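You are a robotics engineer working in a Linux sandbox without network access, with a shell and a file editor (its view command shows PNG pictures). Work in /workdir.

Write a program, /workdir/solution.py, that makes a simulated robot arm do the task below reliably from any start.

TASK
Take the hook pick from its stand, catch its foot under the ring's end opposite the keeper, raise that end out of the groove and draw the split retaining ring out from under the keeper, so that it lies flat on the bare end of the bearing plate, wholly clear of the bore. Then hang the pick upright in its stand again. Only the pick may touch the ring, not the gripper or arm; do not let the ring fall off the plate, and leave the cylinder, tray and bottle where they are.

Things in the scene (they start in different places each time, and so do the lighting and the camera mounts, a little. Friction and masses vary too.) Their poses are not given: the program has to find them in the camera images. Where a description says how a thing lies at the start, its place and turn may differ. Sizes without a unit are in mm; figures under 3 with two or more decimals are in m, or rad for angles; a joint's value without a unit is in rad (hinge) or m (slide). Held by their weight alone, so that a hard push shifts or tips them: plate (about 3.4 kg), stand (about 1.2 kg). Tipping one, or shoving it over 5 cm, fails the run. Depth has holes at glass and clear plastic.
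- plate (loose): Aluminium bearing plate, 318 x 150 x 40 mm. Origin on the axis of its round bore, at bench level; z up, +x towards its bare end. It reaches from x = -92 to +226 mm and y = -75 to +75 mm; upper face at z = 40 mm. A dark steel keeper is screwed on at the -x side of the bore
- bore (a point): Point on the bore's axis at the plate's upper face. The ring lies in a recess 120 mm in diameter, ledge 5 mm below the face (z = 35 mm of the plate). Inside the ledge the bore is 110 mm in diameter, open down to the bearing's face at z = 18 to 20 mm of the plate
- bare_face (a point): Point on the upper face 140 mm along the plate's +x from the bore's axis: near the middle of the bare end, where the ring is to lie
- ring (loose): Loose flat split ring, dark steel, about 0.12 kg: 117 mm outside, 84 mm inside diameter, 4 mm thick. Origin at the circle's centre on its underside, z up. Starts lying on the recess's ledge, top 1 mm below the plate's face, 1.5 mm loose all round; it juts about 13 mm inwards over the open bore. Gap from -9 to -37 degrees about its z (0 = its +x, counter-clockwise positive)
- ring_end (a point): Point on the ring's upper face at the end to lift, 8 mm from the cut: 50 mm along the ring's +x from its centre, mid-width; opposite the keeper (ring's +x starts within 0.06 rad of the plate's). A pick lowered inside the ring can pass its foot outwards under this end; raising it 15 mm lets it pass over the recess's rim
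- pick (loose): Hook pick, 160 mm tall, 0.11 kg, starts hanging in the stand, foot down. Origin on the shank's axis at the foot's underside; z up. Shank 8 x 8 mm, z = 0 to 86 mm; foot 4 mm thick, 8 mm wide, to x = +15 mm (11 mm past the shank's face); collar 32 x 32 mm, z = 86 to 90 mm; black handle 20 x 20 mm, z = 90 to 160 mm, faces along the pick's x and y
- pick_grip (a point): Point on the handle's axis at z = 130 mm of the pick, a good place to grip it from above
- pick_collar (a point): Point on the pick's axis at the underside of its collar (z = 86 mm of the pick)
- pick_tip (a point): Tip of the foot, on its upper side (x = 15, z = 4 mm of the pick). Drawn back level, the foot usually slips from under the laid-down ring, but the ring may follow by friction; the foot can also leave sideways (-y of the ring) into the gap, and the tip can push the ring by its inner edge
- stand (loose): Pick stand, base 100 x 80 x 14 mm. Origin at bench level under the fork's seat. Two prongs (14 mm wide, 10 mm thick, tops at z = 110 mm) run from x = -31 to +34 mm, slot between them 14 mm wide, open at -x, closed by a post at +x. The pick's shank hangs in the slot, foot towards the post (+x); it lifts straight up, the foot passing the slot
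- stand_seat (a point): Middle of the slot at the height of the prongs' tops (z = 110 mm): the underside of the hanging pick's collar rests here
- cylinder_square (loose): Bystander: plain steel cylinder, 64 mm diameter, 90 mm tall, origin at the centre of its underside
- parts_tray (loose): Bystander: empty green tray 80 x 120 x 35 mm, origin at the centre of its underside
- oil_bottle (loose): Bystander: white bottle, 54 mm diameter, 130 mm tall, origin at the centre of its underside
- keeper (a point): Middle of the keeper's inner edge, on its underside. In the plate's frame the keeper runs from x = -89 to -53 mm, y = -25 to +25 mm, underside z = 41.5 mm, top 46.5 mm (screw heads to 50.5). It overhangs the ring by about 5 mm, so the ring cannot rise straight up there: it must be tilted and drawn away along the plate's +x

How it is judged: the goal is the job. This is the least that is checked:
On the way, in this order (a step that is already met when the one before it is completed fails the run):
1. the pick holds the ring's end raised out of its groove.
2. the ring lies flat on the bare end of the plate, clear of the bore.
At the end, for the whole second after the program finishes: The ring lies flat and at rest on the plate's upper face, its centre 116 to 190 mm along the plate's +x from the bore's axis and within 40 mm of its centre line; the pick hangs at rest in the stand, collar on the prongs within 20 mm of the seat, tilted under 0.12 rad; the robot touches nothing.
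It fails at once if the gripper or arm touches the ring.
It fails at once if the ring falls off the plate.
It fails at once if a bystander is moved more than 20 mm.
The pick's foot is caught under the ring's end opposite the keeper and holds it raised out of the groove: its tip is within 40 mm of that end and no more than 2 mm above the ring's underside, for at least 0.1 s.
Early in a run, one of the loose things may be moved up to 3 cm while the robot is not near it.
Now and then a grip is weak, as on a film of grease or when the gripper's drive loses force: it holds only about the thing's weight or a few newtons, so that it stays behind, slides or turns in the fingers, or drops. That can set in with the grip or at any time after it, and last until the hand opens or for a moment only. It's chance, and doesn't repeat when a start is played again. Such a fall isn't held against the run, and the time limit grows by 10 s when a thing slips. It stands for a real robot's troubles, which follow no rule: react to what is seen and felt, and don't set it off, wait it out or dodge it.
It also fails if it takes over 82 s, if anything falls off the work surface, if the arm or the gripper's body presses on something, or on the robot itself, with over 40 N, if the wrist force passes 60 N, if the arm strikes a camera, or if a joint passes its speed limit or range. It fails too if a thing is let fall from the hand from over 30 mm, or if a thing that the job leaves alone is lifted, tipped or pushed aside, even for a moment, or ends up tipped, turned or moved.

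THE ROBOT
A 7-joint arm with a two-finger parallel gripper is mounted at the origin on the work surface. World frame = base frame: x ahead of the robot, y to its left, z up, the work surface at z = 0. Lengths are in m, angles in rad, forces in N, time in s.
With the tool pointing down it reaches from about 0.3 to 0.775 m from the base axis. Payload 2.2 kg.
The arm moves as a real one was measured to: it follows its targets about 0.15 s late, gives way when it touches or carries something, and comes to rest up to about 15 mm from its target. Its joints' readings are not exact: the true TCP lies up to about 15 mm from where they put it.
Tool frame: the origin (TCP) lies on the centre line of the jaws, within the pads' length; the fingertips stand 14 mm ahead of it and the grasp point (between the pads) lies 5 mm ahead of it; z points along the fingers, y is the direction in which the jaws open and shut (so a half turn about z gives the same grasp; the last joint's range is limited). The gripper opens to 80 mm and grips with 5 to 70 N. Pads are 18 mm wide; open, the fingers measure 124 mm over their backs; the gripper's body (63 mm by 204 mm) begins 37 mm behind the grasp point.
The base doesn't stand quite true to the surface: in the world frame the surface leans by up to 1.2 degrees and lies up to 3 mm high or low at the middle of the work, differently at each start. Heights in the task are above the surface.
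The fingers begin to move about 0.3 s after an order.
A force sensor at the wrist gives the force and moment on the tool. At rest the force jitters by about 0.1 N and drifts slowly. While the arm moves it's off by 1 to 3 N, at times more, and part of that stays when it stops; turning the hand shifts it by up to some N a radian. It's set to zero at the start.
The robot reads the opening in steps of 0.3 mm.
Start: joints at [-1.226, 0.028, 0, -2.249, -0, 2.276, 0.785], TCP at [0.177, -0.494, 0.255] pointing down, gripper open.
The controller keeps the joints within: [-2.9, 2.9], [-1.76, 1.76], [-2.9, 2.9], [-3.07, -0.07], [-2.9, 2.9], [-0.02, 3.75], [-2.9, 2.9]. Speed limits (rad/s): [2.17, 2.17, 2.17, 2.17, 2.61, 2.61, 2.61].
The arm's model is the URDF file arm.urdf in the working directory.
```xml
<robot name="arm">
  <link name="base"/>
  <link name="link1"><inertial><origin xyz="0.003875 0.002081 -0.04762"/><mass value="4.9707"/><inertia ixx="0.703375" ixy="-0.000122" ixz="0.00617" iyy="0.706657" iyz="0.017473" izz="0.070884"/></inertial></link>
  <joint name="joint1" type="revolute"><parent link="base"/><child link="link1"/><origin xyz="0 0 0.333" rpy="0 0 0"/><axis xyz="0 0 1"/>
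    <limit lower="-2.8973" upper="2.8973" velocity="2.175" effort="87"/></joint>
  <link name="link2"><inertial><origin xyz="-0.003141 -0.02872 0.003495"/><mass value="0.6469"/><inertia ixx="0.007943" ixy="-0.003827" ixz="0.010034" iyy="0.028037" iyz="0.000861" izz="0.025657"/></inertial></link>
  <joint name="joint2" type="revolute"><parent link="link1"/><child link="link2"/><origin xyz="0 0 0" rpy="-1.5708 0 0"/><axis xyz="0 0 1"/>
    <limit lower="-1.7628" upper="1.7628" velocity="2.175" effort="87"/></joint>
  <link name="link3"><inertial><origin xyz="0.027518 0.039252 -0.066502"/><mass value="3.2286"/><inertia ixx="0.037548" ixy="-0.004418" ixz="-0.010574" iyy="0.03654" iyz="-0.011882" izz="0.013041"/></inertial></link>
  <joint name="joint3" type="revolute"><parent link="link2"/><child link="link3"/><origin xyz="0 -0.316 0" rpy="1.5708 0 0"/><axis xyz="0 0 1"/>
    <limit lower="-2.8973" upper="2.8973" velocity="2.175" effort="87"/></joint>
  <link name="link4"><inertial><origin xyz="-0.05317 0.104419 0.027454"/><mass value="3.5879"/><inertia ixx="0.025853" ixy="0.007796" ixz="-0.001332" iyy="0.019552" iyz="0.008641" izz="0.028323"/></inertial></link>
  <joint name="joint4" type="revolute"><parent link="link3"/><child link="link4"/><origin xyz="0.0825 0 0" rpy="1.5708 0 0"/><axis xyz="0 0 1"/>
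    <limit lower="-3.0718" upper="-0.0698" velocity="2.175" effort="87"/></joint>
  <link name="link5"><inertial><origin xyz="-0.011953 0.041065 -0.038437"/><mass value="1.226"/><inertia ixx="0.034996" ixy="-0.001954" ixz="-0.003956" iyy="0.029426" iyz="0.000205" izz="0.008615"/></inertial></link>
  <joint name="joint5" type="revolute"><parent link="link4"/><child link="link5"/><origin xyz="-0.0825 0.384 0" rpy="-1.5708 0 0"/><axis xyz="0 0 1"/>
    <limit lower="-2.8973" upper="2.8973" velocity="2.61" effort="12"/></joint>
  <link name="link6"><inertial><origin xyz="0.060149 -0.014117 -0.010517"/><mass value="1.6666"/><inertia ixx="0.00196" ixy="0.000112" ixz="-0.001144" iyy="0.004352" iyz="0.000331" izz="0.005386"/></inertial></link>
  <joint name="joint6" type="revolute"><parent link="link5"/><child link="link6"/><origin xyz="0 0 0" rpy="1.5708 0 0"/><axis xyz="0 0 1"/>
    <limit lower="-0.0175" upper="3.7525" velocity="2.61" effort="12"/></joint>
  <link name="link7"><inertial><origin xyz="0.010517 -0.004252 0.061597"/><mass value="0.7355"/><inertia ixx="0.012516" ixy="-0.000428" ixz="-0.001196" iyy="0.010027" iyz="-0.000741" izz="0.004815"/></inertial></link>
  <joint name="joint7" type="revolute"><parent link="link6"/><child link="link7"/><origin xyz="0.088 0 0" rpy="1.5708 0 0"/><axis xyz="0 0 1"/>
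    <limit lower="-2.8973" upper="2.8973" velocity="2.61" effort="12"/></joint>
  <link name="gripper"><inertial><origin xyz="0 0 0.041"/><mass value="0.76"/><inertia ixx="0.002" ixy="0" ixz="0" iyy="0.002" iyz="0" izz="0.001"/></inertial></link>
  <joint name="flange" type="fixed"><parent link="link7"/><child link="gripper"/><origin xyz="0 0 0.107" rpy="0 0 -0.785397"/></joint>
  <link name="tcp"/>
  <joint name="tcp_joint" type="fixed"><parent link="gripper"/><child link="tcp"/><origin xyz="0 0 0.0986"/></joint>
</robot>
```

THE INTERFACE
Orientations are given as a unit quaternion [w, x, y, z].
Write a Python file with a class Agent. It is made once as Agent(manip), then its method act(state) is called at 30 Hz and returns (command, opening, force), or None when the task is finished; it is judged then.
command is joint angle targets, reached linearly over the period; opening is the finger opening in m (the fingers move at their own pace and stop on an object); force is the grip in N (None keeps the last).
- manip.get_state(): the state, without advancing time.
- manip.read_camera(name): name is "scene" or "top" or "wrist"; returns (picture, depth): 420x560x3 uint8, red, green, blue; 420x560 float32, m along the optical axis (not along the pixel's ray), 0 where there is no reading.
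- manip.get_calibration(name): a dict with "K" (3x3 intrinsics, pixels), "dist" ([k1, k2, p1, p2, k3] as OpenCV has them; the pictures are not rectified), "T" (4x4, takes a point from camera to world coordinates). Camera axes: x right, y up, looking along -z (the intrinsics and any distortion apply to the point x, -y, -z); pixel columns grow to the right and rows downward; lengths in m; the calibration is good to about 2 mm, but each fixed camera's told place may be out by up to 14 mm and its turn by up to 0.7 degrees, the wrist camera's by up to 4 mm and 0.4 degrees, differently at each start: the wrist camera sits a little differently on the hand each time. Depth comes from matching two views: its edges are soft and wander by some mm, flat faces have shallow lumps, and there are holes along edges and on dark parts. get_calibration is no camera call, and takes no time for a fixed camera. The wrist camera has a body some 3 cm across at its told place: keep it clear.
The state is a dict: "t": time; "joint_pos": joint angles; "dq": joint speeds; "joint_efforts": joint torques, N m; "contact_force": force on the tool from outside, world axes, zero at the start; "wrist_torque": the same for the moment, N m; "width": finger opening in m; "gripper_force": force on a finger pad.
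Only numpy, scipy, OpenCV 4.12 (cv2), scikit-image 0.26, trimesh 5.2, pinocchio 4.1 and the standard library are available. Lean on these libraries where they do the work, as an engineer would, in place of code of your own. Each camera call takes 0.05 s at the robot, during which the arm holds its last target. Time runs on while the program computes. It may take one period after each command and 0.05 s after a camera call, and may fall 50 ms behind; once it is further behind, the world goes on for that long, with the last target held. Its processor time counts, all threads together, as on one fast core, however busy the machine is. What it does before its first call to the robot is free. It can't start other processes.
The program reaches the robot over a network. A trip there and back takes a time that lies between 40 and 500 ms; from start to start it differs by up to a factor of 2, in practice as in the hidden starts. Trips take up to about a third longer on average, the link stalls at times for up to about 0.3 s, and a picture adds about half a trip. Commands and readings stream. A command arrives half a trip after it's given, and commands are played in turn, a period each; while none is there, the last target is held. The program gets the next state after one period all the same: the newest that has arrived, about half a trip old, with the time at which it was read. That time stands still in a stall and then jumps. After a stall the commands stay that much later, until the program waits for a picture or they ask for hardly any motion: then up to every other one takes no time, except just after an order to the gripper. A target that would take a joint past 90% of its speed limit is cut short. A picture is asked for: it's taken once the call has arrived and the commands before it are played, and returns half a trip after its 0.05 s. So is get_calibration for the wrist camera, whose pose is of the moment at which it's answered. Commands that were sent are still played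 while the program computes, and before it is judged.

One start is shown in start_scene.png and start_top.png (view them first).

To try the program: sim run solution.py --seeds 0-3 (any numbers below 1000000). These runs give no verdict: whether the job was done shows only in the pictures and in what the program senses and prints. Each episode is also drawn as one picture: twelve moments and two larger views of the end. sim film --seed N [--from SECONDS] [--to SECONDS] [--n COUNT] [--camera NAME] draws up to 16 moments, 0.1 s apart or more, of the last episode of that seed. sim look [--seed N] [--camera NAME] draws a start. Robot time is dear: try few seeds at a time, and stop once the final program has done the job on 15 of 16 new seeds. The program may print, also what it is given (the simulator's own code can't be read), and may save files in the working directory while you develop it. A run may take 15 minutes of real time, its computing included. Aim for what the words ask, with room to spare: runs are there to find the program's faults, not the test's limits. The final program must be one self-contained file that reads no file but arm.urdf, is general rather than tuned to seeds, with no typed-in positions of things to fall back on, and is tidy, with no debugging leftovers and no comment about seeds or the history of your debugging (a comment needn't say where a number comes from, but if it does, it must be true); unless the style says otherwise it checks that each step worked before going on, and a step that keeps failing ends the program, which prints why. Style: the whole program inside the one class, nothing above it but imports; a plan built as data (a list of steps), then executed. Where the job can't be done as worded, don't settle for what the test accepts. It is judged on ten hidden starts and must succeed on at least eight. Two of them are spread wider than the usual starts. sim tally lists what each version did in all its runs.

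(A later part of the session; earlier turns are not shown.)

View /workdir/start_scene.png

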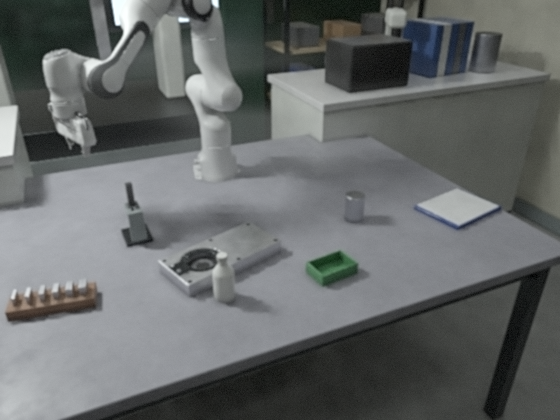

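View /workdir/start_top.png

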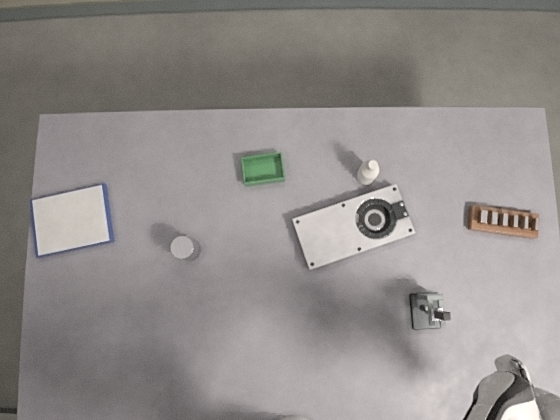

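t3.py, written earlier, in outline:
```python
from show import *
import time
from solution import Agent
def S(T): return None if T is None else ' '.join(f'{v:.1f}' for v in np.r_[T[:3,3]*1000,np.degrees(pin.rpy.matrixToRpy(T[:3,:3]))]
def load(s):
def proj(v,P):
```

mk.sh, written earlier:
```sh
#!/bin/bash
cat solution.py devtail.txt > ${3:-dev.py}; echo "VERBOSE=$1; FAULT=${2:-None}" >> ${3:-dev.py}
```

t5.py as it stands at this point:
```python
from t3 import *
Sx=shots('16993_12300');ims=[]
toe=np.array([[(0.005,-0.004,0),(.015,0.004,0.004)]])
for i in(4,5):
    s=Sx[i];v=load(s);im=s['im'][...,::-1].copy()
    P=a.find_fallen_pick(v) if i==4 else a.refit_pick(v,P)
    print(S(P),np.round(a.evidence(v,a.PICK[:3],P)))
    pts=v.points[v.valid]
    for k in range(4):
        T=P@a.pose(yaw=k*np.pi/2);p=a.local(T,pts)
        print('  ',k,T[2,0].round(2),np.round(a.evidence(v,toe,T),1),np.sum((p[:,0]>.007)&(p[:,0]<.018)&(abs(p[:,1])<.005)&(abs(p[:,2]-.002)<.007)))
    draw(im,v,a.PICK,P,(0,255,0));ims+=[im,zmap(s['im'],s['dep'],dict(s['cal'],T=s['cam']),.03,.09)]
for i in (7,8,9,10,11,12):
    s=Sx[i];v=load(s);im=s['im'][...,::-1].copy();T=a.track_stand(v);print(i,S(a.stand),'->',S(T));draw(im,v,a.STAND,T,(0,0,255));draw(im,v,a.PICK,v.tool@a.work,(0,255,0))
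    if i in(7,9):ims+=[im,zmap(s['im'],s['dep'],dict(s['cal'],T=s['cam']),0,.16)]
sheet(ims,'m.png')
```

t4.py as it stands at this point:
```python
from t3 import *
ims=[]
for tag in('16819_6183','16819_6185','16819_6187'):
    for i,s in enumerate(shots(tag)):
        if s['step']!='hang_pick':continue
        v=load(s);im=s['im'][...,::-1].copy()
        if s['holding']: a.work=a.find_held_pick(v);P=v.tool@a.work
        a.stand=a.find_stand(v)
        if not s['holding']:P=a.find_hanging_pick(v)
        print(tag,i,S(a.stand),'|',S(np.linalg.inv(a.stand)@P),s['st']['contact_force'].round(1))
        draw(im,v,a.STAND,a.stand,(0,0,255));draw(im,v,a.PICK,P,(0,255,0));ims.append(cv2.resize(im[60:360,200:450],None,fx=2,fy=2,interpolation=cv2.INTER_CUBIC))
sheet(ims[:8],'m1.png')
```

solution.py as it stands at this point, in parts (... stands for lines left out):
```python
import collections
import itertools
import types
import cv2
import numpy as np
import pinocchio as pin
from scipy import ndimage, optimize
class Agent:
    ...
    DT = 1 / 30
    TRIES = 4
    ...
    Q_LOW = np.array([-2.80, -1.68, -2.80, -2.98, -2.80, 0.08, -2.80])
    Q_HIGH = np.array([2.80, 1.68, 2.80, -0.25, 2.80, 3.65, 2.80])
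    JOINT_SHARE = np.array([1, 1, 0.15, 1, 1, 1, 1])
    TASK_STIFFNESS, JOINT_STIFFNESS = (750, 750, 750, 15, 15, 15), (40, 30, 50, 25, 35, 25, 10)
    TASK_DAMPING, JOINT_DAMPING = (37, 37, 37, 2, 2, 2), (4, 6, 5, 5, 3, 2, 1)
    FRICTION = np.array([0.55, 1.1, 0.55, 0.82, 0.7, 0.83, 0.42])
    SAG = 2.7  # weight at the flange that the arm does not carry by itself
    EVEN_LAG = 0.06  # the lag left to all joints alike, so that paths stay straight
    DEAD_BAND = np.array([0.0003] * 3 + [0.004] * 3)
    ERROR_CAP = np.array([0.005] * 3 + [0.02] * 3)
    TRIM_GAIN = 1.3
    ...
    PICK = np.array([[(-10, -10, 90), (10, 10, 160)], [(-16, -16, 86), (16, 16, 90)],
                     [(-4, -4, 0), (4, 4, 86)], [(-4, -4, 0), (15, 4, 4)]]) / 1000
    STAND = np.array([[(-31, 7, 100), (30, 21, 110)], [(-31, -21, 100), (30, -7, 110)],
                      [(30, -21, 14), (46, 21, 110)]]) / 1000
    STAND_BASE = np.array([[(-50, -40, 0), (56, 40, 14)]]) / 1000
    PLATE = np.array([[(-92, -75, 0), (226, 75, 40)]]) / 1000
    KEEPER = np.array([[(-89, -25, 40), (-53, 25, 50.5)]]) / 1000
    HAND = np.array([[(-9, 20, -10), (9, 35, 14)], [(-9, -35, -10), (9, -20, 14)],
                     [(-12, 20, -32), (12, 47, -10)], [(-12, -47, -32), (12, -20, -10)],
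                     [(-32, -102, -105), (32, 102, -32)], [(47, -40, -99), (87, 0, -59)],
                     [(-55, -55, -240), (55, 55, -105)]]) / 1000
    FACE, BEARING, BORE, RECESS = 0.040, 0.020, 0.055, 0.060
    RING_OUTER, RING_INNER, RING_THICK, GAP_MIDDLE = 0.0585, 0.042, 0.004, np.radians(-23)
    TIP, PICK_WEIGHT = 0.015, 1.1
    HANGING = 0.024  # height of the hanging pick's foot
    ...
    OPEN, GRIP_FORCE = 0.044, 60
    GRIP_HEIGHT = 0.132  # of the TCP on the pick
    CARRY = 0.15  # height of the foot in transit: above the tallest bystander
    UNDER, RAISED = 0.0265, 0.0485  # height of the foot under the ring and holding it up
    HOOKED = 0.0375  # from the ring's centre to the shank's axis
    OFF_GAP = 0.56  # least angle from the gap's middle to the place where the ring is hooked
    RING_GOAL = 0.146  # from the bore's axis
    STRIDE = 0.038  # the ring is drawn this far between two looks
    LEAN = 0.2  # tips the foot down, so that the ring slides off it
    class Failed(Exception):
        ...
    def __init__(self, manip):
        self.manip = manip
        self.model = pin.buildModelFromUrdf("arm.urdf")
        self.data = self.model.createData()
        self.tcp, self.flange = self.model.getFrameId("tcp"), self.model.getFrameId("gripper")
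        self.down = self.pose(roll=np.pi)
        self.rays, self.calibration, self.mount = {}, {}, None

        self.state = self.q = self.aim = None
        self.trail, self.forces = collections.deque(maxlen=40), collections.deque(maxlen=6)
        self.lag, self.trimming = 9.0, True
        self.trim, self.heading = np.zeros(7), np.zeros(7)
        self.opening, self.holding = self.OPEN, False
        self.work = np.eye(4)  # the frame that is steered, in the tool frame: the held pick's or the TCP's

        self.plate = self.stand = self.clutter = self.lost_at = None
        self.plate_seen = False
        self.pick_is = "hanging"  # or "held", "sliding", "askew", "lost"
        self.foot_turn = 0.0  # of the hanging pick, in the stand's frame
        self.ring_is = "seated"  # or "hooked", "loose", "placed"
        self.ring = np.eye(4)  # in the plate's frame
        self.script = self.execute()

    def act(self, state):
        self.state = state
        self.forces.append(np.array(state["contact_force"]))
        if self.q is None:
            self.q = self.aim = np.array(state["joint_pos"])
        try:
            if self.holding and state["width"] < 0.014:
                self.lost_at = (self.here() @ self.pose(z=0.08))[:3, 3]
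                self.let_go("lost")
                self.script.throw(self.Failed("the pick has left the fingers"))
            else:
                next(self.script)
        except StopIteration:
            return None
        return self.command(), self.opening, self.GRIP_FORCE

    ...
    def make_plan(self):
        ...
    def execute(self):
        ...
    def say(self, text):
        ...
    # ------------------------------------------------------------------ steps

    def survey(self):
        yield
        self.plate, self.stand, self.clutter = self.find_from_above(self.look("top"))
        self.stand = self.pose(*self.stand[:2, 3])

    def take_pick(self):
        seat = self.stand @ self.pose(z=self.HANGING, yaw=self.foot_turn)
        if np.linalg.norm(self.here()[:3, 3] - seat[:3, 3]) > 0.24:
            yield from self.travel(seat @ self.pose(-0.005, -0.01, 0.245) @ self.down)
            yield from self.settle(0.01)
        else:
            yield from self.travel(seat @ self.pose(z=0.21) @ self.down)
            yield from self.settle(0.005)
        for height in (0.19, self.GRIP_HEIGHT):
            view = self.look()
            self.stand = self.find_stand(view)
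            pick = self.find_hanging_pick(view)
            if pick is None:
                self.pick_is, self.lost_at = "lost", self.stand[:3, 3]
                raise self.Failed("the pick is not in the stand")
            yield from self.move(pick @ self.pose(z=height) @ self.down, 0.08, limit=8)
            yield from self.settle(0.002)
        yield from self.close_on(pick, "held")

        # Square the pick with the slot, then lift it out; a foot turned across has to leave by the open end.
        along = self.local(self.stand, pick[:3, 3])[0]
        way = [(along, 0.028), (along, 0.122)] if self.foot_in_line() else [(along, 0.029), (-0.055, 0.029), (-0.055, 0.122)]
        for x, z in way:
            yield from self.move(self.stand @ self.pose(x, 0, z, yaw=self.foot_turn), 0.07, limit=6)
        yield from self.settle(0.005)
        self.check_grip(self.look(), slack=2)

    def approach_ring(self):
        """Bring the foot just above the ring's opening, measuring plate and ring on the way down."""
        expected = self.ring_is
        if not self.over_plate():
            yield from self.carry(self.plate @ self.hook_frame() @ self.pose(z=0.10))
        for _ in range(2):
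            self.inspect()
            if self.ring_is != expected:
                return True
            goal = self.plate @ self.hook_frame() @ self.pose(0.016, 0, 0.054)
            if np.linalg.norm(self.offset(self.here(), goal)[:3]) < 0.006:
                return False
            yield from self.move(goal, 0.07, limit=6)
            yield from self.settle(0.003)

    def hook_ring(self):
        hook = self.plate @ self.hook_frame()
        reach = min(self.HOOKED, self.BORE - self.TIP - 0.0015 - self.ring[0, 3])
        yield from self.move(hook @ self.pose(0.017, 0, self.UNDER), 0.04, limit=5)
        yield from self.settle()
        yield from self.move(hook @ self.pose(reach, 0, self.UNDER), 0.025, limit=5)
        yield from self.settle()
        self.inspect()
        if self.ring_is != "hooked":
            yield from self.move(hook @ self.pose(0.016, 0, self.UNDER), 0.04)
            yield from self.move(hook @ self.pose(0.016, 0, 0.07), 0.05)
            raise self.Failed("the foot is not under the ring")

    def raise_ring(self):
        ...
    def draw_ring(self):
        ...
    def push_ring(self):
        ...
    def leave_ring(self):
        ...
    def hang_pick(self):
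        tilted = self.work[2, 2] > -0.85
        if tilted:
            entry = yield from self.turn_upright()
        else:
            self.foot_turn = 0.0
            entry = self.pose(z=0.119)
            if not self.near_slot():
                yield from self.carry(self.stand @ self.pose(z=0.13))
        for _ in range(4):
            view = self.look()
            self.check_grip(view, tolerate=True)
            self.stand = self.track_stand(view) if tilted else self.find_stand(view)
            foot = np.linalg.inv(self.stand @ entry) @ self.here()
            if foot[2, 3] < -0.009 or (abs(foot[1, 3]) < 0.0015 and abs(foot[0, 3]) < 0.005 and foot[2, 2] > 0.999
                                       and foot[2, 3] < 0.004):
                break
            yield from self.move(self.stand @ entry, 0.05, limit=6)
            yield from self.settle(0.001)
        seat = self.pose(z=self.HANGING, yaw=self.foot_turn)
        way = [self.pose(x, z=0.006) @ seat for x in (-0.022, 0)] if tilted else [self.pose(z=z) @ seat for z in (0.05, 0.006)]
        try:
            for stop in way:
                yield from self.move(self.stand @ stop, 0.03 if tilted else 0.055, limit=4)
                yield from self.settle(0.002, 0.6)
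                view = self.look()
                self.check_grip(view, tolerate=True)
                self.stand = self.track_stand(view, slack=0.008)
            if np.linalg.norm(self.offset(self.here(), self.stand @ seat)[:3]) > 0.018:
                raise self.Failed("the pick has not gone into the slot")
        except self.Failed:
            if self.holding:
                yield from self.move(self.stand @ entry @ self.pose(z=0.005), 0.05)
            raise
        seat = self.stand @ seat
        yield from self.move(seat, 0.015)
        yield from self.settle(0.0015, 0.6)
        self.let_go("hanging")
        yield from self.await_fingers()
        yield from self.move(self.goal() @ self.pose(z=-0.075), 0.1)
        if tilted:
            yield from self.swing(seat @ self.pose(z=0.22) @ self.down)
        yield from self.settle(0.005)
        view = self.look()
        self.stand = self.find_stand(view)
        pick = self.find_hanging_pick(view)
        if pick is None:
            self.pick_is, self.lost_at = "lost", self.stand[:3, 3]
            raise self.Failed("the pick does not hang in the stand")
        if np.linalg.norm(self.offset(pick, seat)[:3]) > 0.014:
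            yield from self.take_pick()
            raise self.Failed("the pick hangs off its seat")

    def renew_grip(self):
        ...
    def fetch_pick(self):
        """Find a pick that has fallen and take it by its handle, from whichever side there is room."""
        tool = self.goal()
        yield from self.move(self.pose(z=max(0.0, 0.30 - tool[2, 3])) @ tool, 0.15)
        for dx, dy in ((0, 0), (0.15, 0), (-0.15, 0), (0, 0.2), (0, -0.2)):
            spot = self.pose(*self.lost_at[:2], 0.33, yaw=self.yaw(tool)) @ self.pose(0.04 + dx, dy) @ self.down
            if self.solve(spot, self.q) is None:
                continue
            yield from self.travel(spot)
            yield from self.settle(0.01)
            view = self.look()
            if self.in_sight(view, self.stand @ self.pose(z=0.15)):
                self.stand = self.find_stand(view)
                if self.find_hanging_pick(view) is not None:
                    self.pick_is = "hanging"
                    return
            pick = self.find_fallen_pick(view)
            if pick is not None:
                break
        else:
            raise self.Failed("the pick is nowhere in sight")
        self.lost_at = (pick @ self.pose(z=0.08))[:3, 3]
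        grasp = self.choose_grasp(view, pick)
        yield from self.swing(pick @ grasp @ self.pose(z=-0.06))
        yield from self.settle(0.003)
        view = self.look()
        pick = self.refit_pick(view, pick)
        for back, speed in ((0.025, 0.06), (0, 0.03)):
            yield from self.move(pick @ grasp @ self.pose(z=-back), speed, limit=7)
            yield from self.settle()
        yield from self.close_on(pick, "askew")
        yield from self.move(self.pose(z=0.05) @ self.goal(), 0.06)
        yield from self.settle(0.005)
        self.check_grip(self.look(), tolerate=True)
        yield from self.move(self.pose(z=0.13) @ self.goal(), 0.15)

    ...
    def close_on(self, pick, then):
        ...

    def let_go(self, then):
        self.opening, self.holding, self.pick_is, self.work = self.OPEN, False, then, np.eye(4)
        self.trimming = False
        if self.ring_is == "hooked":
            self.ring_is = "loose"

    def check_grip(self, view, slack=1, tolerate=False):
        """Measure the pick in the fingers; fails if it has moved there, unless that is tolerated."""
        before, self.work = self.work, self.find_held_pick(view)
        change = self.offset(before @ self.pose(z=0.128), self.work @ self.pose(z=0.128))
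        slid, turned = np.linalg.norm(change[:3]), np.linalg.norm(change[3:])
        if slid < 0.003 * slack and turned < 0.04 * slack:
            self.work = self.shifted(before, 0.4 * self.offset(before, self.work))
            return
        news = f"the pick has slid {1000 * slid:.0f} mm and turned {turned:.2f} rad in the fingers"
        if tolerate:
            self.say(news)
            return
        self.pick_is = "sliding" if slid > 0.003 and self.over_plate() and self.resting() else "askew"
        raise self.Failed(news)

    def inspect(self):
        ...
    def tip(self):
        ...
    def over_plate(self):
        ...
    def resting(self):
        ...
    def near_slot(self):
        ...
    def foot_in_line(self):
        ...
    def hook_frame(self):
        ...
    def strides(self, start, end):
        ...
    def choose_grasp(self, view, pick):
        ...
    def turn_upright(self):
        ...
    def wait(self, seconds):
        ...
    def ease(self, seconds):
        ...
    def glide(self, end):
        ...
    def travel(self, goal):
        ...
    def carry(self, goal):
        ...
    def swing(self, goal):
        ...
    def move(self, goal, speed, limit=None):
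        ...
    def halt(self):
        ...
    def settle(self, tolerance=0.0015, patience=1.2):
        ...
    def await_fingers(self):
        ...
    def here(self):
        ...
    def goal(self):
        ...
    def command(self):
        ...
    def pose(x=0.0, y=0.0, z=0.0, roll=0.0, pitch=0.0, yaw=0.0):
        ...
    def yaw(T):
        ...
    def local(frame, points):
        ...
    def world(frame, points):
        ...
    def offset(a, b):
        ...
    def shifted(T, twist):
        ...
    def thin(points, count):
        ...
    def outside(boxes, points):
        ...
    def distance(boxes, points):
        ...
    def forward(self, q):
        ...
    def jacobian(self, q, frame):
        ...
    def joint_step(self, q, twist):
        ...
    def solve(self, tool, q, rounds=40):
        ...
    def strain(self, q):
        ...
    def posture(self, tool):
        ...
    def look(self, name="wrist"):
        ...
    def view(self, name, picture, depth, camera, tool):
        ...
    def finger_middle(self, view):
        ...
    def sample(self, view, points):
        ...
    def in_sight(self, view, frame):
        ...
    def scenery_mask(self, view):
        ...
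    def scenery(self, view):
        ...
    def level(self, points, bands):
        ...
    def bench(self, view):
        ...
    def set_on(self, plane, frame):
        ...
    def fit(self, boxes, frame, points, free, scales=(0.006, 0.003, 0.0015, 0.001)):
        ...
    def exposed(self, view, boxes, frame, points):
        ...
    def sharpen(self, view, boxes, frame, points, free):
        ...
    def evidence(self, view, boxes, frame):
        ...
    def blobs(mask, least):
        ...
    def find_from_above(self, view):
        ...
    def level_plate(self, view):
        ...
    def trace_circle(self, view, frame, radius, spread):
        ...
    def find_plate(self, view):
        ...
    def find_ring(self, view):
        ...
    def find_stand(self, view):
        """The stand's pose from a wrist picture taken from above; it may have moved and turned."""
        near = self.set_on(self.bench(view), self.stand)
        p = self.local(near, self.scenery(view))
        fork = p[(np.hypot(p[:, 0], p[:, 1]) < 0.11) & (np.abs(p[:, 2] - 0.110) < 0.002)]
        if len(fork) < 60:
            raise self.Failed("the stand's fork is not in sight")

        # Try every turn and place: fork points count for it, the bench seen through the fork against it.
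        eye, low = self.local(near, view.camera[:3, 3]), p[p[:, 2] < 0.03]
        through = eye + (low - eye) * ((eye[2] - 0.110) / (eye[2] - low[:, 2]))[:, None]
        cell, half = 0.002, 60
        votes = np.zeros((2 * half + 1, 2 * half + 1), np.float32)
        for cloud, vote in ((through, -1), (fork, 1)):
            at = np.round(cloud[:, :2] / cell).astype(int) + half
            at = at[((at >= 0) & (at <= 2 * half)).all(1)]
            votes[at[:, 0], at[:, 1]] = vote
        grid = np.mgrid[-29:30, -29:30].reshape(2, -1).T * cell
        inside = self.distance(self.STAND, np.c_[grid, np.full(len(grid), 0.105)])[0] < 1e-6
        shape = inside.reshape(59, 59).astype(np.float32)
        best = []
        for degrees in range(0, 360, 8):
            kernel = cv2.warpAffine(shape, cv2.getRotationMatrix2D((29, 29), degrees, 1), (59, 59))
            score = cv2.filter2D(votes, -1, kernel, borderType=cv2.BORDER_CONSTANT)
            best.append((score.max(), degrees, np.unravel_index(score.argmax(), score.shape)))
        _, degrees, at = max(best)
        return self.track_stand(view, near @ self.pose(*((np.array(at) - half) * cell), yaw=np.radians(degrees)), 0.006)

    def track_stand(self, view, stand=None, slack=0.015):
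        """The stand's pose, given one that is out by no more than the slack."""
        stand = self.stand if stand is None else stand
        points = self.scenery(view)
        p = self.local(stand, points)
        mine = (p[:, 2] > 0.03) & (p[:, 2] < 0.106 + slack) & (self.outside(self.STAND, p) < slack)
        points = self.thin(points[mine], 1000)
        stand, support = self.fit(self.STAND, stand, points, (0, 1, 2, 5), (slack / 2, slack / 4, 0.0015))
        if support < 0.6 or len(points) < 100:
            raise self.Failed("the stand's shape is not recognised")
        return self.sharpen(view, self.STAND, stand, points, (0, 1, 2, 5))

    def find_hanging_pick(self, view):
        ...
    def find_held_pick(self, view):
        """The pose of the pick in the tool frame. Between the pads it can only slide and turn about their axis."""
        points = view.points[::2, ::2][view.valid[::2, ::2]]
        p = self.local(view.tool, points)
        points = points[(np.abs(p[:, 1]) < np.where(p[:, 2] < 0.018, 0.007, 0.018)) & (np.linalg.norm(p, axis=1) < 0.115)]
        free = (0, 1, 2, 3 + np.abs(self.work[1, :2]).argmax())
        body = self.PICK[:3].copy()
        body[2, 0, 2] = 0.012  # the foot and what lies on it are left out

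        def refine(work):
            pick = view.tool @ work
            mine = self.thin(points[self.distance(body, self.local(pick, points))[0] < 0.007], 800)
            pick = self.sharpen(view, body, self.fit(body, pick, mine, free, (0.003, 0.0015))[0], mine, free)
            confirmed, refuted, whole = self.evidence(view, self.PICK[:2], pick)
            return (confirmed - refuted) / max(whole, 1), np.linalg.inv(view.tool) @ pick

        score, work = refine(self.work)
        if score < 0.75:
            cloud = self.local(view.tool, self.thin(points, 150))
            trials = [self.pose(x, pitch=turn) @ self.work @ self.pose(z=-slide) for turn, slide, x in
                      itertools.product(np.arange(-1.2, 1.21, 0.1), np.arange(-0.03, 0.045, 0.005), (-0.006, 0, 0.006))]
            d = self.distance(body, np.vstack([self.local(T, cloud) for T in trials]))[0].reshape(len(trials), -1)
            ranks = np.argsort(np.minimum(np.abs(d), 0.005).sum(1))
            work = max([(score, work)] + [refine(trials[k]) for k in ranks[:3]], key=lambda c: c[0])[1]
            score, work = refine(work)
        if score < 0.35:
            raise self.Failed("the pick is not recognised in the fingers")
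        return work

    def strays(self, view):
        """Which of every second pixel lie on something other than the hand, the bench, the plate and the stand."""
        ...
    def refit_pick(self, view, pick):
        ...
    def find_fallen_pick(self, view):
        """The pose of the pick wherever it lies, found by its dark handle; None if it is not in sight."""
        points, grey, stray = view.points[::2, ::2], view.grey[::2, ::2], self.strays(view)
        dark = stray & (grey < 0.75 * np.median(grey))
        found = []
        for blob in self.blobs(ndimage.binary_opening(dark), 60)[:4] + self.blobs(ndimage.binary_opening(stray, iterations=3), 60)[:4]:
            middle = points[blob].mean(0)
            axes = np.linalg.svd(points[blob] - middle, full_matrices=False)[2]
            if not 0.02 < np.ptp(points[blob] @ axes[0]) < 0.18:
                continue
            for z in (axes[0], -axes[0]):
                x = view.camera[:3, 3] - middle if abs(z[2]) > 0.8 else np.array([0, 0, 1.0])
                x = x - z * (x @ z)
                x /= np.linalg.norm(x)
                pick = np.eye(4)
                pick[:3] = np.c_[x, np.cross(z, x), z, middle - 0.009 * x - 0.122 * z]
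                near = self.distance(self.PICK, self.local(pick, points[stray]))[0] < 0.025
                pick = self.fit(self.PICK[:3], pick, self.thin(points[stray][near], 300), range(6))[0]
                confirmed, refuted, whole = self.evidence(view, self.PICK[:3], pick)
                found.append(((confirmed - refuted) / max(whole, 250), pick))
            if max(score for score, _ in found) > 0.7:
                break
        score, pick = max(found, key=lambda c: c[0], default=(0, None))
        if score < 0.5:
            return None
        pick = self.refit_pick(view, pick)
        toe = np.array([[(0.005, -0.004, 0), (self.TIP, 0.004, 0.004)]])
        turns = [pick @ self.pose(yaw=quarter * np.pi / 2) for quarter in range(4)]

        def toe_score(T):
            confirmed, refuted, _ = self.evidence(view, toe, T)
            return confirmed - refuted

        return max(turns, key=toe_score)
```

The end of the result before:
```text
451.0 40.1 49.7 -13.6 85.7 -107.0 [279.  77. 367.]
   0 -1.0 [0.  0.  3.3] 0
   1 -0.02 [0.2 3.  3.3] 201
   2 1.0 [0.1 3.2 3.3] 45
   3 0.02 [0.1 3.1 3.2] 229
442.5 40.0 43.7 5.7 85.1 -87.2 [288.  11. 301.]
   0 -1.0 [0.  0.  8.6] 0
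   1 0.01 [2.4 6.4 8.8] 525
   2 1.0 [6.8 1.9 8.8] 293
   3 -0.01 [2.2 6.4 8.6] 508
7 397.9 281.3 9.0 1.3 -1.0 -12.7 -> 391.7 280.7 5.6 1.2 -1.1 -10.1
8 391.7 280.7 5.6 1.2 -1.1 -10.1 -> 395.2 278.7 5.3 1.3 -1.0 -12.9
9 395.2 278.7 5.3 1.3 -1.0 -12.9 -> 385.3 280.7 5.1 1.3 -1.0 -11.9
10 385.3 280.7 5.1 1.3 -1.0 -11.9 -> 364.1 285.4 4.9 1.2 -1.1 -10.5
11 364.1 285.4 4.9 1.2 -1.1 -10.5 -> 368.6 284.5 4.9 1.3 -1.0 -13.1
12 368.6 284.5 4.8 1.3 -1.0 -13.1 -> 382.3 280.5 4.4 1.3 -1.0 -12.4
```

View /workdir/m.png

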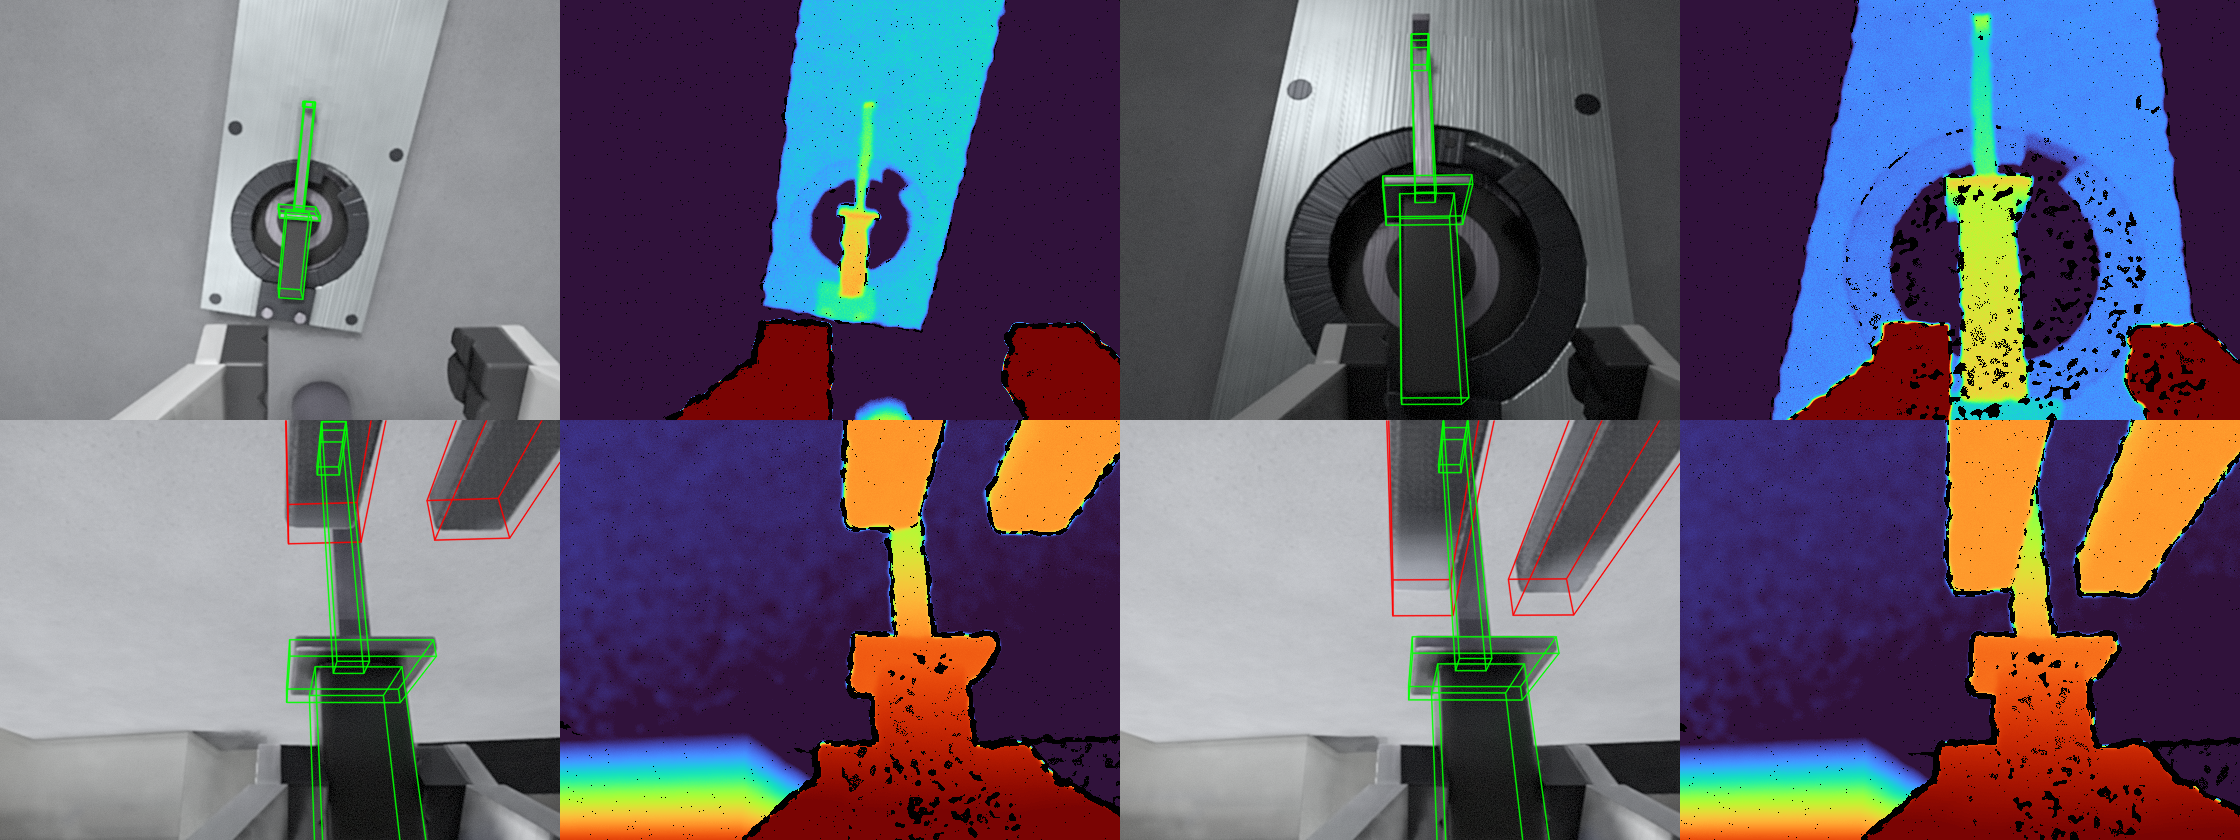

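```bash
cd /workdir; python3 - <<'E'
s=open('solution.py').read()
def rep(a,b,n=1):
    global s
    assert s.count(a)>=1,a
    s=s.replace(a,b)
# take
a=s.index('    def take_pick');b=s.index('            view = self.look()\n            self.stand = self.find_stand(view)\n            pick = self.find_hanging_pick(view)\n            if pick is None:')
s=s[:a]+'''    def take_pick(self):
        above = self.stand @ self.pose(z=self.HANGING + 0.2, yaw=self.foot_turn) @ self.down
        heights = [self.GRIP_HEIGHT]
        if np.linalg.norm(self.offset(self.here(), above) * (1, 1, 1, 0.2, 0.2, 0.2)) > 0.03:
            yield from self.travel(above @ self.pose(-0.005, 0.01, -0.045))
            yield from self.settle(0.01)
            heights.insert(0, 0.19)
        for height in heights:
'''+s[b:]
rep('''        yield from self.settle(0.005)
        self.check_grip(self.look(), slack=2)
''','''        yield from self.settle(0.005)
        view = self.look()
        self.check_grip(view, slack=2)
        turn = self.find_toe(view, self.here())
        if turn:
            self.work, self.foot_turn = self.work @ self.pose(yaw=turn), self.foot_turn + turn
            self.pick_is = "askew"
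            raise self.Failed("the foot does not point away from the hand's camera side")
'''.replace("does not point away from the hand's camera side","points another way than was thought"))
rep('''            self.inspect()
            if np.hypot(*self.local(self.ring, self.tip())[:2]) > self.RING_INNER + 0.006:
                break
''','''            self.inspect()
            if self.ring_is == "hooked":
                return True
            if np.hypot(*self.local(self.ring, self.tip())[:2]) > self.RING_INNER + 0.006:
                raise self.Failed("the tip has ridden over the ring")
''')
rep('''            self.foot_turn = 0.0
            entry = self.pose(z=0.119)
            if not self.near_slot():
                yield from self.carry(self.stand @ self.pose(z=0.13))
''','''            if not self.near_slot() or not self.foot_in_line():
                self.foot_turn = 0.0
                yield from self.carry(self.stand @ self.pose(z=0.125))
            entry = self.pose(z=0.119, yaw=self.foot_turn)
''')
rep("self.stand = self.track_stand(view) if tilted else self.find_stand(view)","self.stand = self.track_stand(view, self.stand, (1, 2), 0.015) if tilted else self.find_stand(view)")
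rep("self.stand = self.track_stand(view, slack=0.008)","self.stand = self.track_stand(view, self.stand, (1, 2), 0.008)")
rep('''        return self.track_stand(view, near @ self.pose(*((np.array(at) - half) * cell), yaw=np.radians(degrees)), 0.006)

    def track_stand(self, view, stand=None, slack=0.015):
        """The stand's pose, given one that is out by no more than the slack."""
        stand = self.stand if stand is None else stand
''','''        stand = near @ self.pose(*((np.array(at) - half) * cell), yaw=np.radians(degrees))
        return self.track_stand(view, stand, (0, 1, 2, 5), 0.006)

    def track_stand(self, view, stand, free, slack):
        """The stand's pose, given one that is out along the free axes by no more than the slack."""
''')
rep("self.fit(self.STAND, stand, points, (0, 1, 2, 5), (slack","self.fit(self.STAND, stand, points, free, (slack")
rep("self.sharpen(view, self.STAND, stand, points, (0, 1, 2, 5))","self.sharpen(view, self.STAND, stand, points, free)")
rep("yield from self.move(self.goal() @ self.pose(z=-0.075), 0.1)","yield from self.move(self.goal() @ self.pose(z=-0.06), 0.1)")
rep("self.swing(seat @ self.pose(z=0.22) @ self.down)","self.swing(seat @ self.pose(z=0.2) @ self.down)")
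rep('''        if np.linalg.norm(self.offset(pick, seat)[:3]) > 0.014:
''','''        if self.ring_is == "placed" and np.hypot(*self.local(self.stand, pick[:3, 3])[:2]) > 0.014:
''')
# fetch
rep('''        yield from self.swing(pick @ grasp @ self.pose(z=-0.06))
        yield from self.settle(0.003)
        view = self.look()
        pick = self.refit_pick(view, pick)
        for back, speed in ((0.025, 0.06), (0, 0.03)):
            yield from self.move(pick @ grasp @ self.pose(z=-back), speed, limit=7)
            yield from self.settle()
        yield from self.close_on(pick, "askew")
        yield from self.move(self.pose(z=0.05) @ self.goal(), 0.06)
        yield from self.settle(0.005)
        self.check_grip(self.look(), tolerate=True)
        yield from self.move(self.pose(z=0.13) @ self.goal(), 0.15)
''','''        yield from self.swing(pick @ grasp @ self.pose(0.02, 0, -0.06))
        yield from self.settle(0.003)
        view = self.look()
        pick = self.refit_pick(view, pick)
        for back, speed, tolerance in ((0.022, 0.06, 0.0025), (0, 0.03, 0.0015)):
            yield from self.move(pick @ grasp @ self.pose(z=-back), speed, limit=7)
            yield from self.settle(tolerance)
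        pick = pick @ self.pose(yaw=self.find_toe(view, pick))
        yield from self.close_on(pick, "askew")

        # A foot that lies under the ring is drawn towards the ring's centre before it rises.
        ring = self.plate @ self.ring
        tip = self.local(ring, (pick @ self.pose(self.TIP))[:3, 3])
        if 0.034 < np.hypot(*tip[:2]) < 0.062 and tip[2] < (0.002 if self.plate_seen else -1):
            inwards = -0.02 * ring[:3, :2] @ tip[:2] / np.hypot(*tip[:2])
            yield from self.move(self.pose(*inwards[:2], 0.003) @ self.goal(), 0.03)
        yield from self.move(self.pose(z=0.12) @ self.goal(), 0.09)
        yield from self.settle(0.01)
        self.work = self.find_held_pick(self.look())
''')
a=s.index('        if score < 0.5:\n            return None\n        pick = self.refit_pick')
s=s[:a]+'''        return self.refit_pick(view, pick) if score > 0.45 else None

    def find_toe(self, view, pick):
        """The quarter turns about the pick's axis that bring its foot to where it is seen, or else hidden."""
        toe = np.array([[(0.005, -0.004, 0), (self.TIP, 0.004, 0.004)]])
        turns = np.array([0, 1, -1, 2]) * np.pi / 2
        scores = [np.dot(self.evidence(view, toe, pick @ self.pose(yaw=turn)), (1, -1, 0)) for turn in turns]
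        return turns[np.argmax(scores)]
'''
rep('''        self.ring = np.eye(4)  # in''','''        self.ring = self.pose(z=0.035)  # in''')
rep('''        if score < 0.35:
            raise self.Failed("the pick is not recognised in the fingers")
''','''        if score < 0.35:
            self.pick_is = "askew"
            if self.state["gripper_force"] < 0.2:
                self.lose_pick()
            raise self.Failed("the pick is not recognised in the fingers")
''')
rep('''                self.lost_at = (self.here() @ self.pose(z=0.08))[:3, 3]
                self.let_go("lost")
''','''                self.lose_pick()
''')
rep('''    def check_grip(''','''    def lose_pick(self):
        self.lost_at = (self.here() @ self.pose(z=0.08))[:3, 3]
        self.let_go("lost")

    def check_grip(''')
open('solution.py','w').write(s)
E
cat > t6.py <<'E'
from t3 import *
for tag in('16993_12300','17219_14496','16819_6187','16819_6185','16819_6184','16819_6183','17471_17028'):
    for i,s in enumerate(shots(tag)):
        if s['step']=='take_pick' and s['holding']:
            v=load(s);P=v.tool@a.find_held_pick(v);toe=np.array([[(0.005,-0.004,0),(.015,0.004,0.004)]])
            print(tag,i,a.find_toe(v,P),[np.round(a.evidence(v,toe,P@a.pose(yaw=k*np.pi/2)),1) for k in range(4)])
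E
python3 t6.py; ./mk.sh 0; sim run dev.py --seeds 8-15 | grep -v "take_pick$\|survey$\|_ring$\|hang_pick$\|printed:\|drawn"
```

```text
16993_12300 3 0.0 [array([9.1, 0.1, 9.2]), array([0. , 9.2, 9.2]), array([0. , 0.2, 9.6]), array([1.1, 7.5, 9.7])]
16993_12300 16 3.141592653589793 [array([0. , 8.6, 8.6]), array([0. , 7.6, 7.6]), array([0. , 0.1, 8.2]), array([0. , 7.6, 9.7])]
17219_14496 3 0.0 [array([9.3, 0.3, 9.6]), array([0. , 7.6, 7.6]), array([0. , 0.1, 9.5]), array([1.1, 7.4, 9.7])]
17219_14496 19 0.0 [array([8. , 1.5, 9.5]), array([0. , 7.3, 7.3]), array([0. , 0.2, 6.5]), array([0.1, 8.4, 9.7])]
16819_6187 3 0.0 [array([6.2, 3.2, 9.4]), array([0. , 9.5, 9.5]), array([0. , 0. , 6.6]), array([0. , 7.5, 9.7])]
16819_6185 3 0.0 [array([8.2, 1.3, 9.5]), array([0. , 7.5, 7.5]), array([0. , 0.1, 9.5]), array([0.1, 9.5, 9.6])]
16819_6184 3 0.0 [array([7.2, 2.1, 9.3]), array([0. , 9.5, 9.5]), array([0. , 1.1, 7.6]), array([0. , 8.5, 9.7])]
16819_6183 3 0.0 [array([7.4, 2. , 9.4]), array([0. , 8.2, 8.2]), array([0. , 0.1, 6.6]), array([0. , 9.5, 9.7])]
17471_17028 3 0.0 [array([7.1, 2.5, 9.5]), array([0. , 8.5, 8.5]), array([0.9, 0.1, 7.6]), array([0.9, 7.6, 9.7])]
seed 8: ran (42.13 s, 0.82 s of it while the program computed)
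  peaks (forces smoothed over 0.04 s; joint_speed as a share of its limit): {'wrist_N': 3.6, 'joint_speed': 0.47}
    tag 17731_18312
            [19] stand 554.1 -441.8 10.5 -1.8 -0.2 -11.2 | pick -1.1 0.0 23.7 0.0 0.0 -1.3 | ring 149.5 -0.9 39.9 -0.1 0.0 -8.0
     40.7 s  done
seed 9: ran (39.3 s, 0.79 s of it while the program computed)
  peaks (forces smoothed over 0.04 s; joint_speed as a share of its limit): {'wrist_N': 2.39, 'joint_speed': 0.51}
    tag 17731_18311
            [19] stand 380.0 -423.2 14.2 -2.0 -0.4 -20.9 | pick -0.2 -0.4 23.7 0.0 0.0 -0.8 | ring 148.9 -0.7 39.9 0.1 0.0 -4.0
     37.9 s  done
seed 10: ran (40.01 s, 0.71 s of it while the program computed)
  peaks (forces smoothed over 0.04 s; joint_speed as a share of its limit): {'wrist_N': 3.21, 'joint_speed': 0.4}
    tag 17731_18315
            [19] stand 439.9 -402.3 6.8 -0.9 0.3 -7.3 | pick -0.8 -0.9 23.8 0.0 0.0 -0.9 | ring 150.2 -2.5 40.0 0.0 0.1 -6.0
     38.6 s  done
seed 11: ran (40.57 s, 0.71 s of it while the program computed)
  peaks (forces smoothed over 0.04 s; joint_speed as a share of its limit): {'wrist_N': 2.49, 'joint_speed': 0.43}
    tag 17732_18313
            [19] stand 486.0 -417.8 6.2 -2.2 -0.7 1.2 | pick -1.4 -0.6 24.2 0.0 -0.0 1.7 | ring 150.0 -2.2 40.0 -0.0 0.1 -5.0
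     39.1 s  done
seed 12: ran (40.35 s, 0.93 s of it while the program computed)
  peaks (forces smoothed over 0.04 s; joint_speed as a share of its limit): {'wrist_N': 6.39, 'joint_speed': 0.47}
    tag 17838_21975
            [18] stand 377.7 -266.2 9.5 -1.6 -1.1 3.7 | pick -0.6 -1.6 23.7 0.0 0.0 -0.8 | ring 150.8 -2.4 39.9 0.1 -0.1 -6.0
     38.9 s  done
seed 13: ran (38.3 s, 0.62 s of it while the program computed)
  peaks (forces smoothed over 0.04 s; joint_speed as a share of its limit): {'wrist_N': 2.43, 'joint_speed': 0.55}
    tag 17843_22123
            [18] stand 576.4 310.2 11.7 -0.4 -1.0 17.4 | pick 1.7 -0.5 23.9 0.0 0.0 -0.4 | ring 151.0 -2.6 40.0 -0.0 0.0 -8.0
     36.9 s  done
seed 14: ran (42.22 s, 0.62 s of it while the program computed)
  peaks (forces smoothed over 0.04 s; joint_speed as a share of its limit): {'wrist_N': 2.35, 'joint_speed': 0.55}
    tag 17845_22174
            [19] stand 607.0 -356.6 12.9 -1.2 -1.8 -21.9 | pick 0.7 -0.9 23.4 -0.0 0.0 0.6 | ring 150.7 0.7 39.9 0.0 -0.1 -6.0
     40.8 s  done
seed 15: ran (42.48 s, 0.77 s of it while the program computed)
  peaks (forces smoothed over 0.04 s; joint_speed as a share of its limit): {'wrist_N': 2.43, 'joint_speed': 0.55}
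    tag 17851_22371
            [18] stand 465.6 244.1 9.4 0.4 -1.4 19.0 | pick -0.1 0.2 23.9 0.0 0.0 -0.2 | ring 150.1 -1.9 40.0 -0.1 0.0 -6.0
     41.0 s  done
8 run
```

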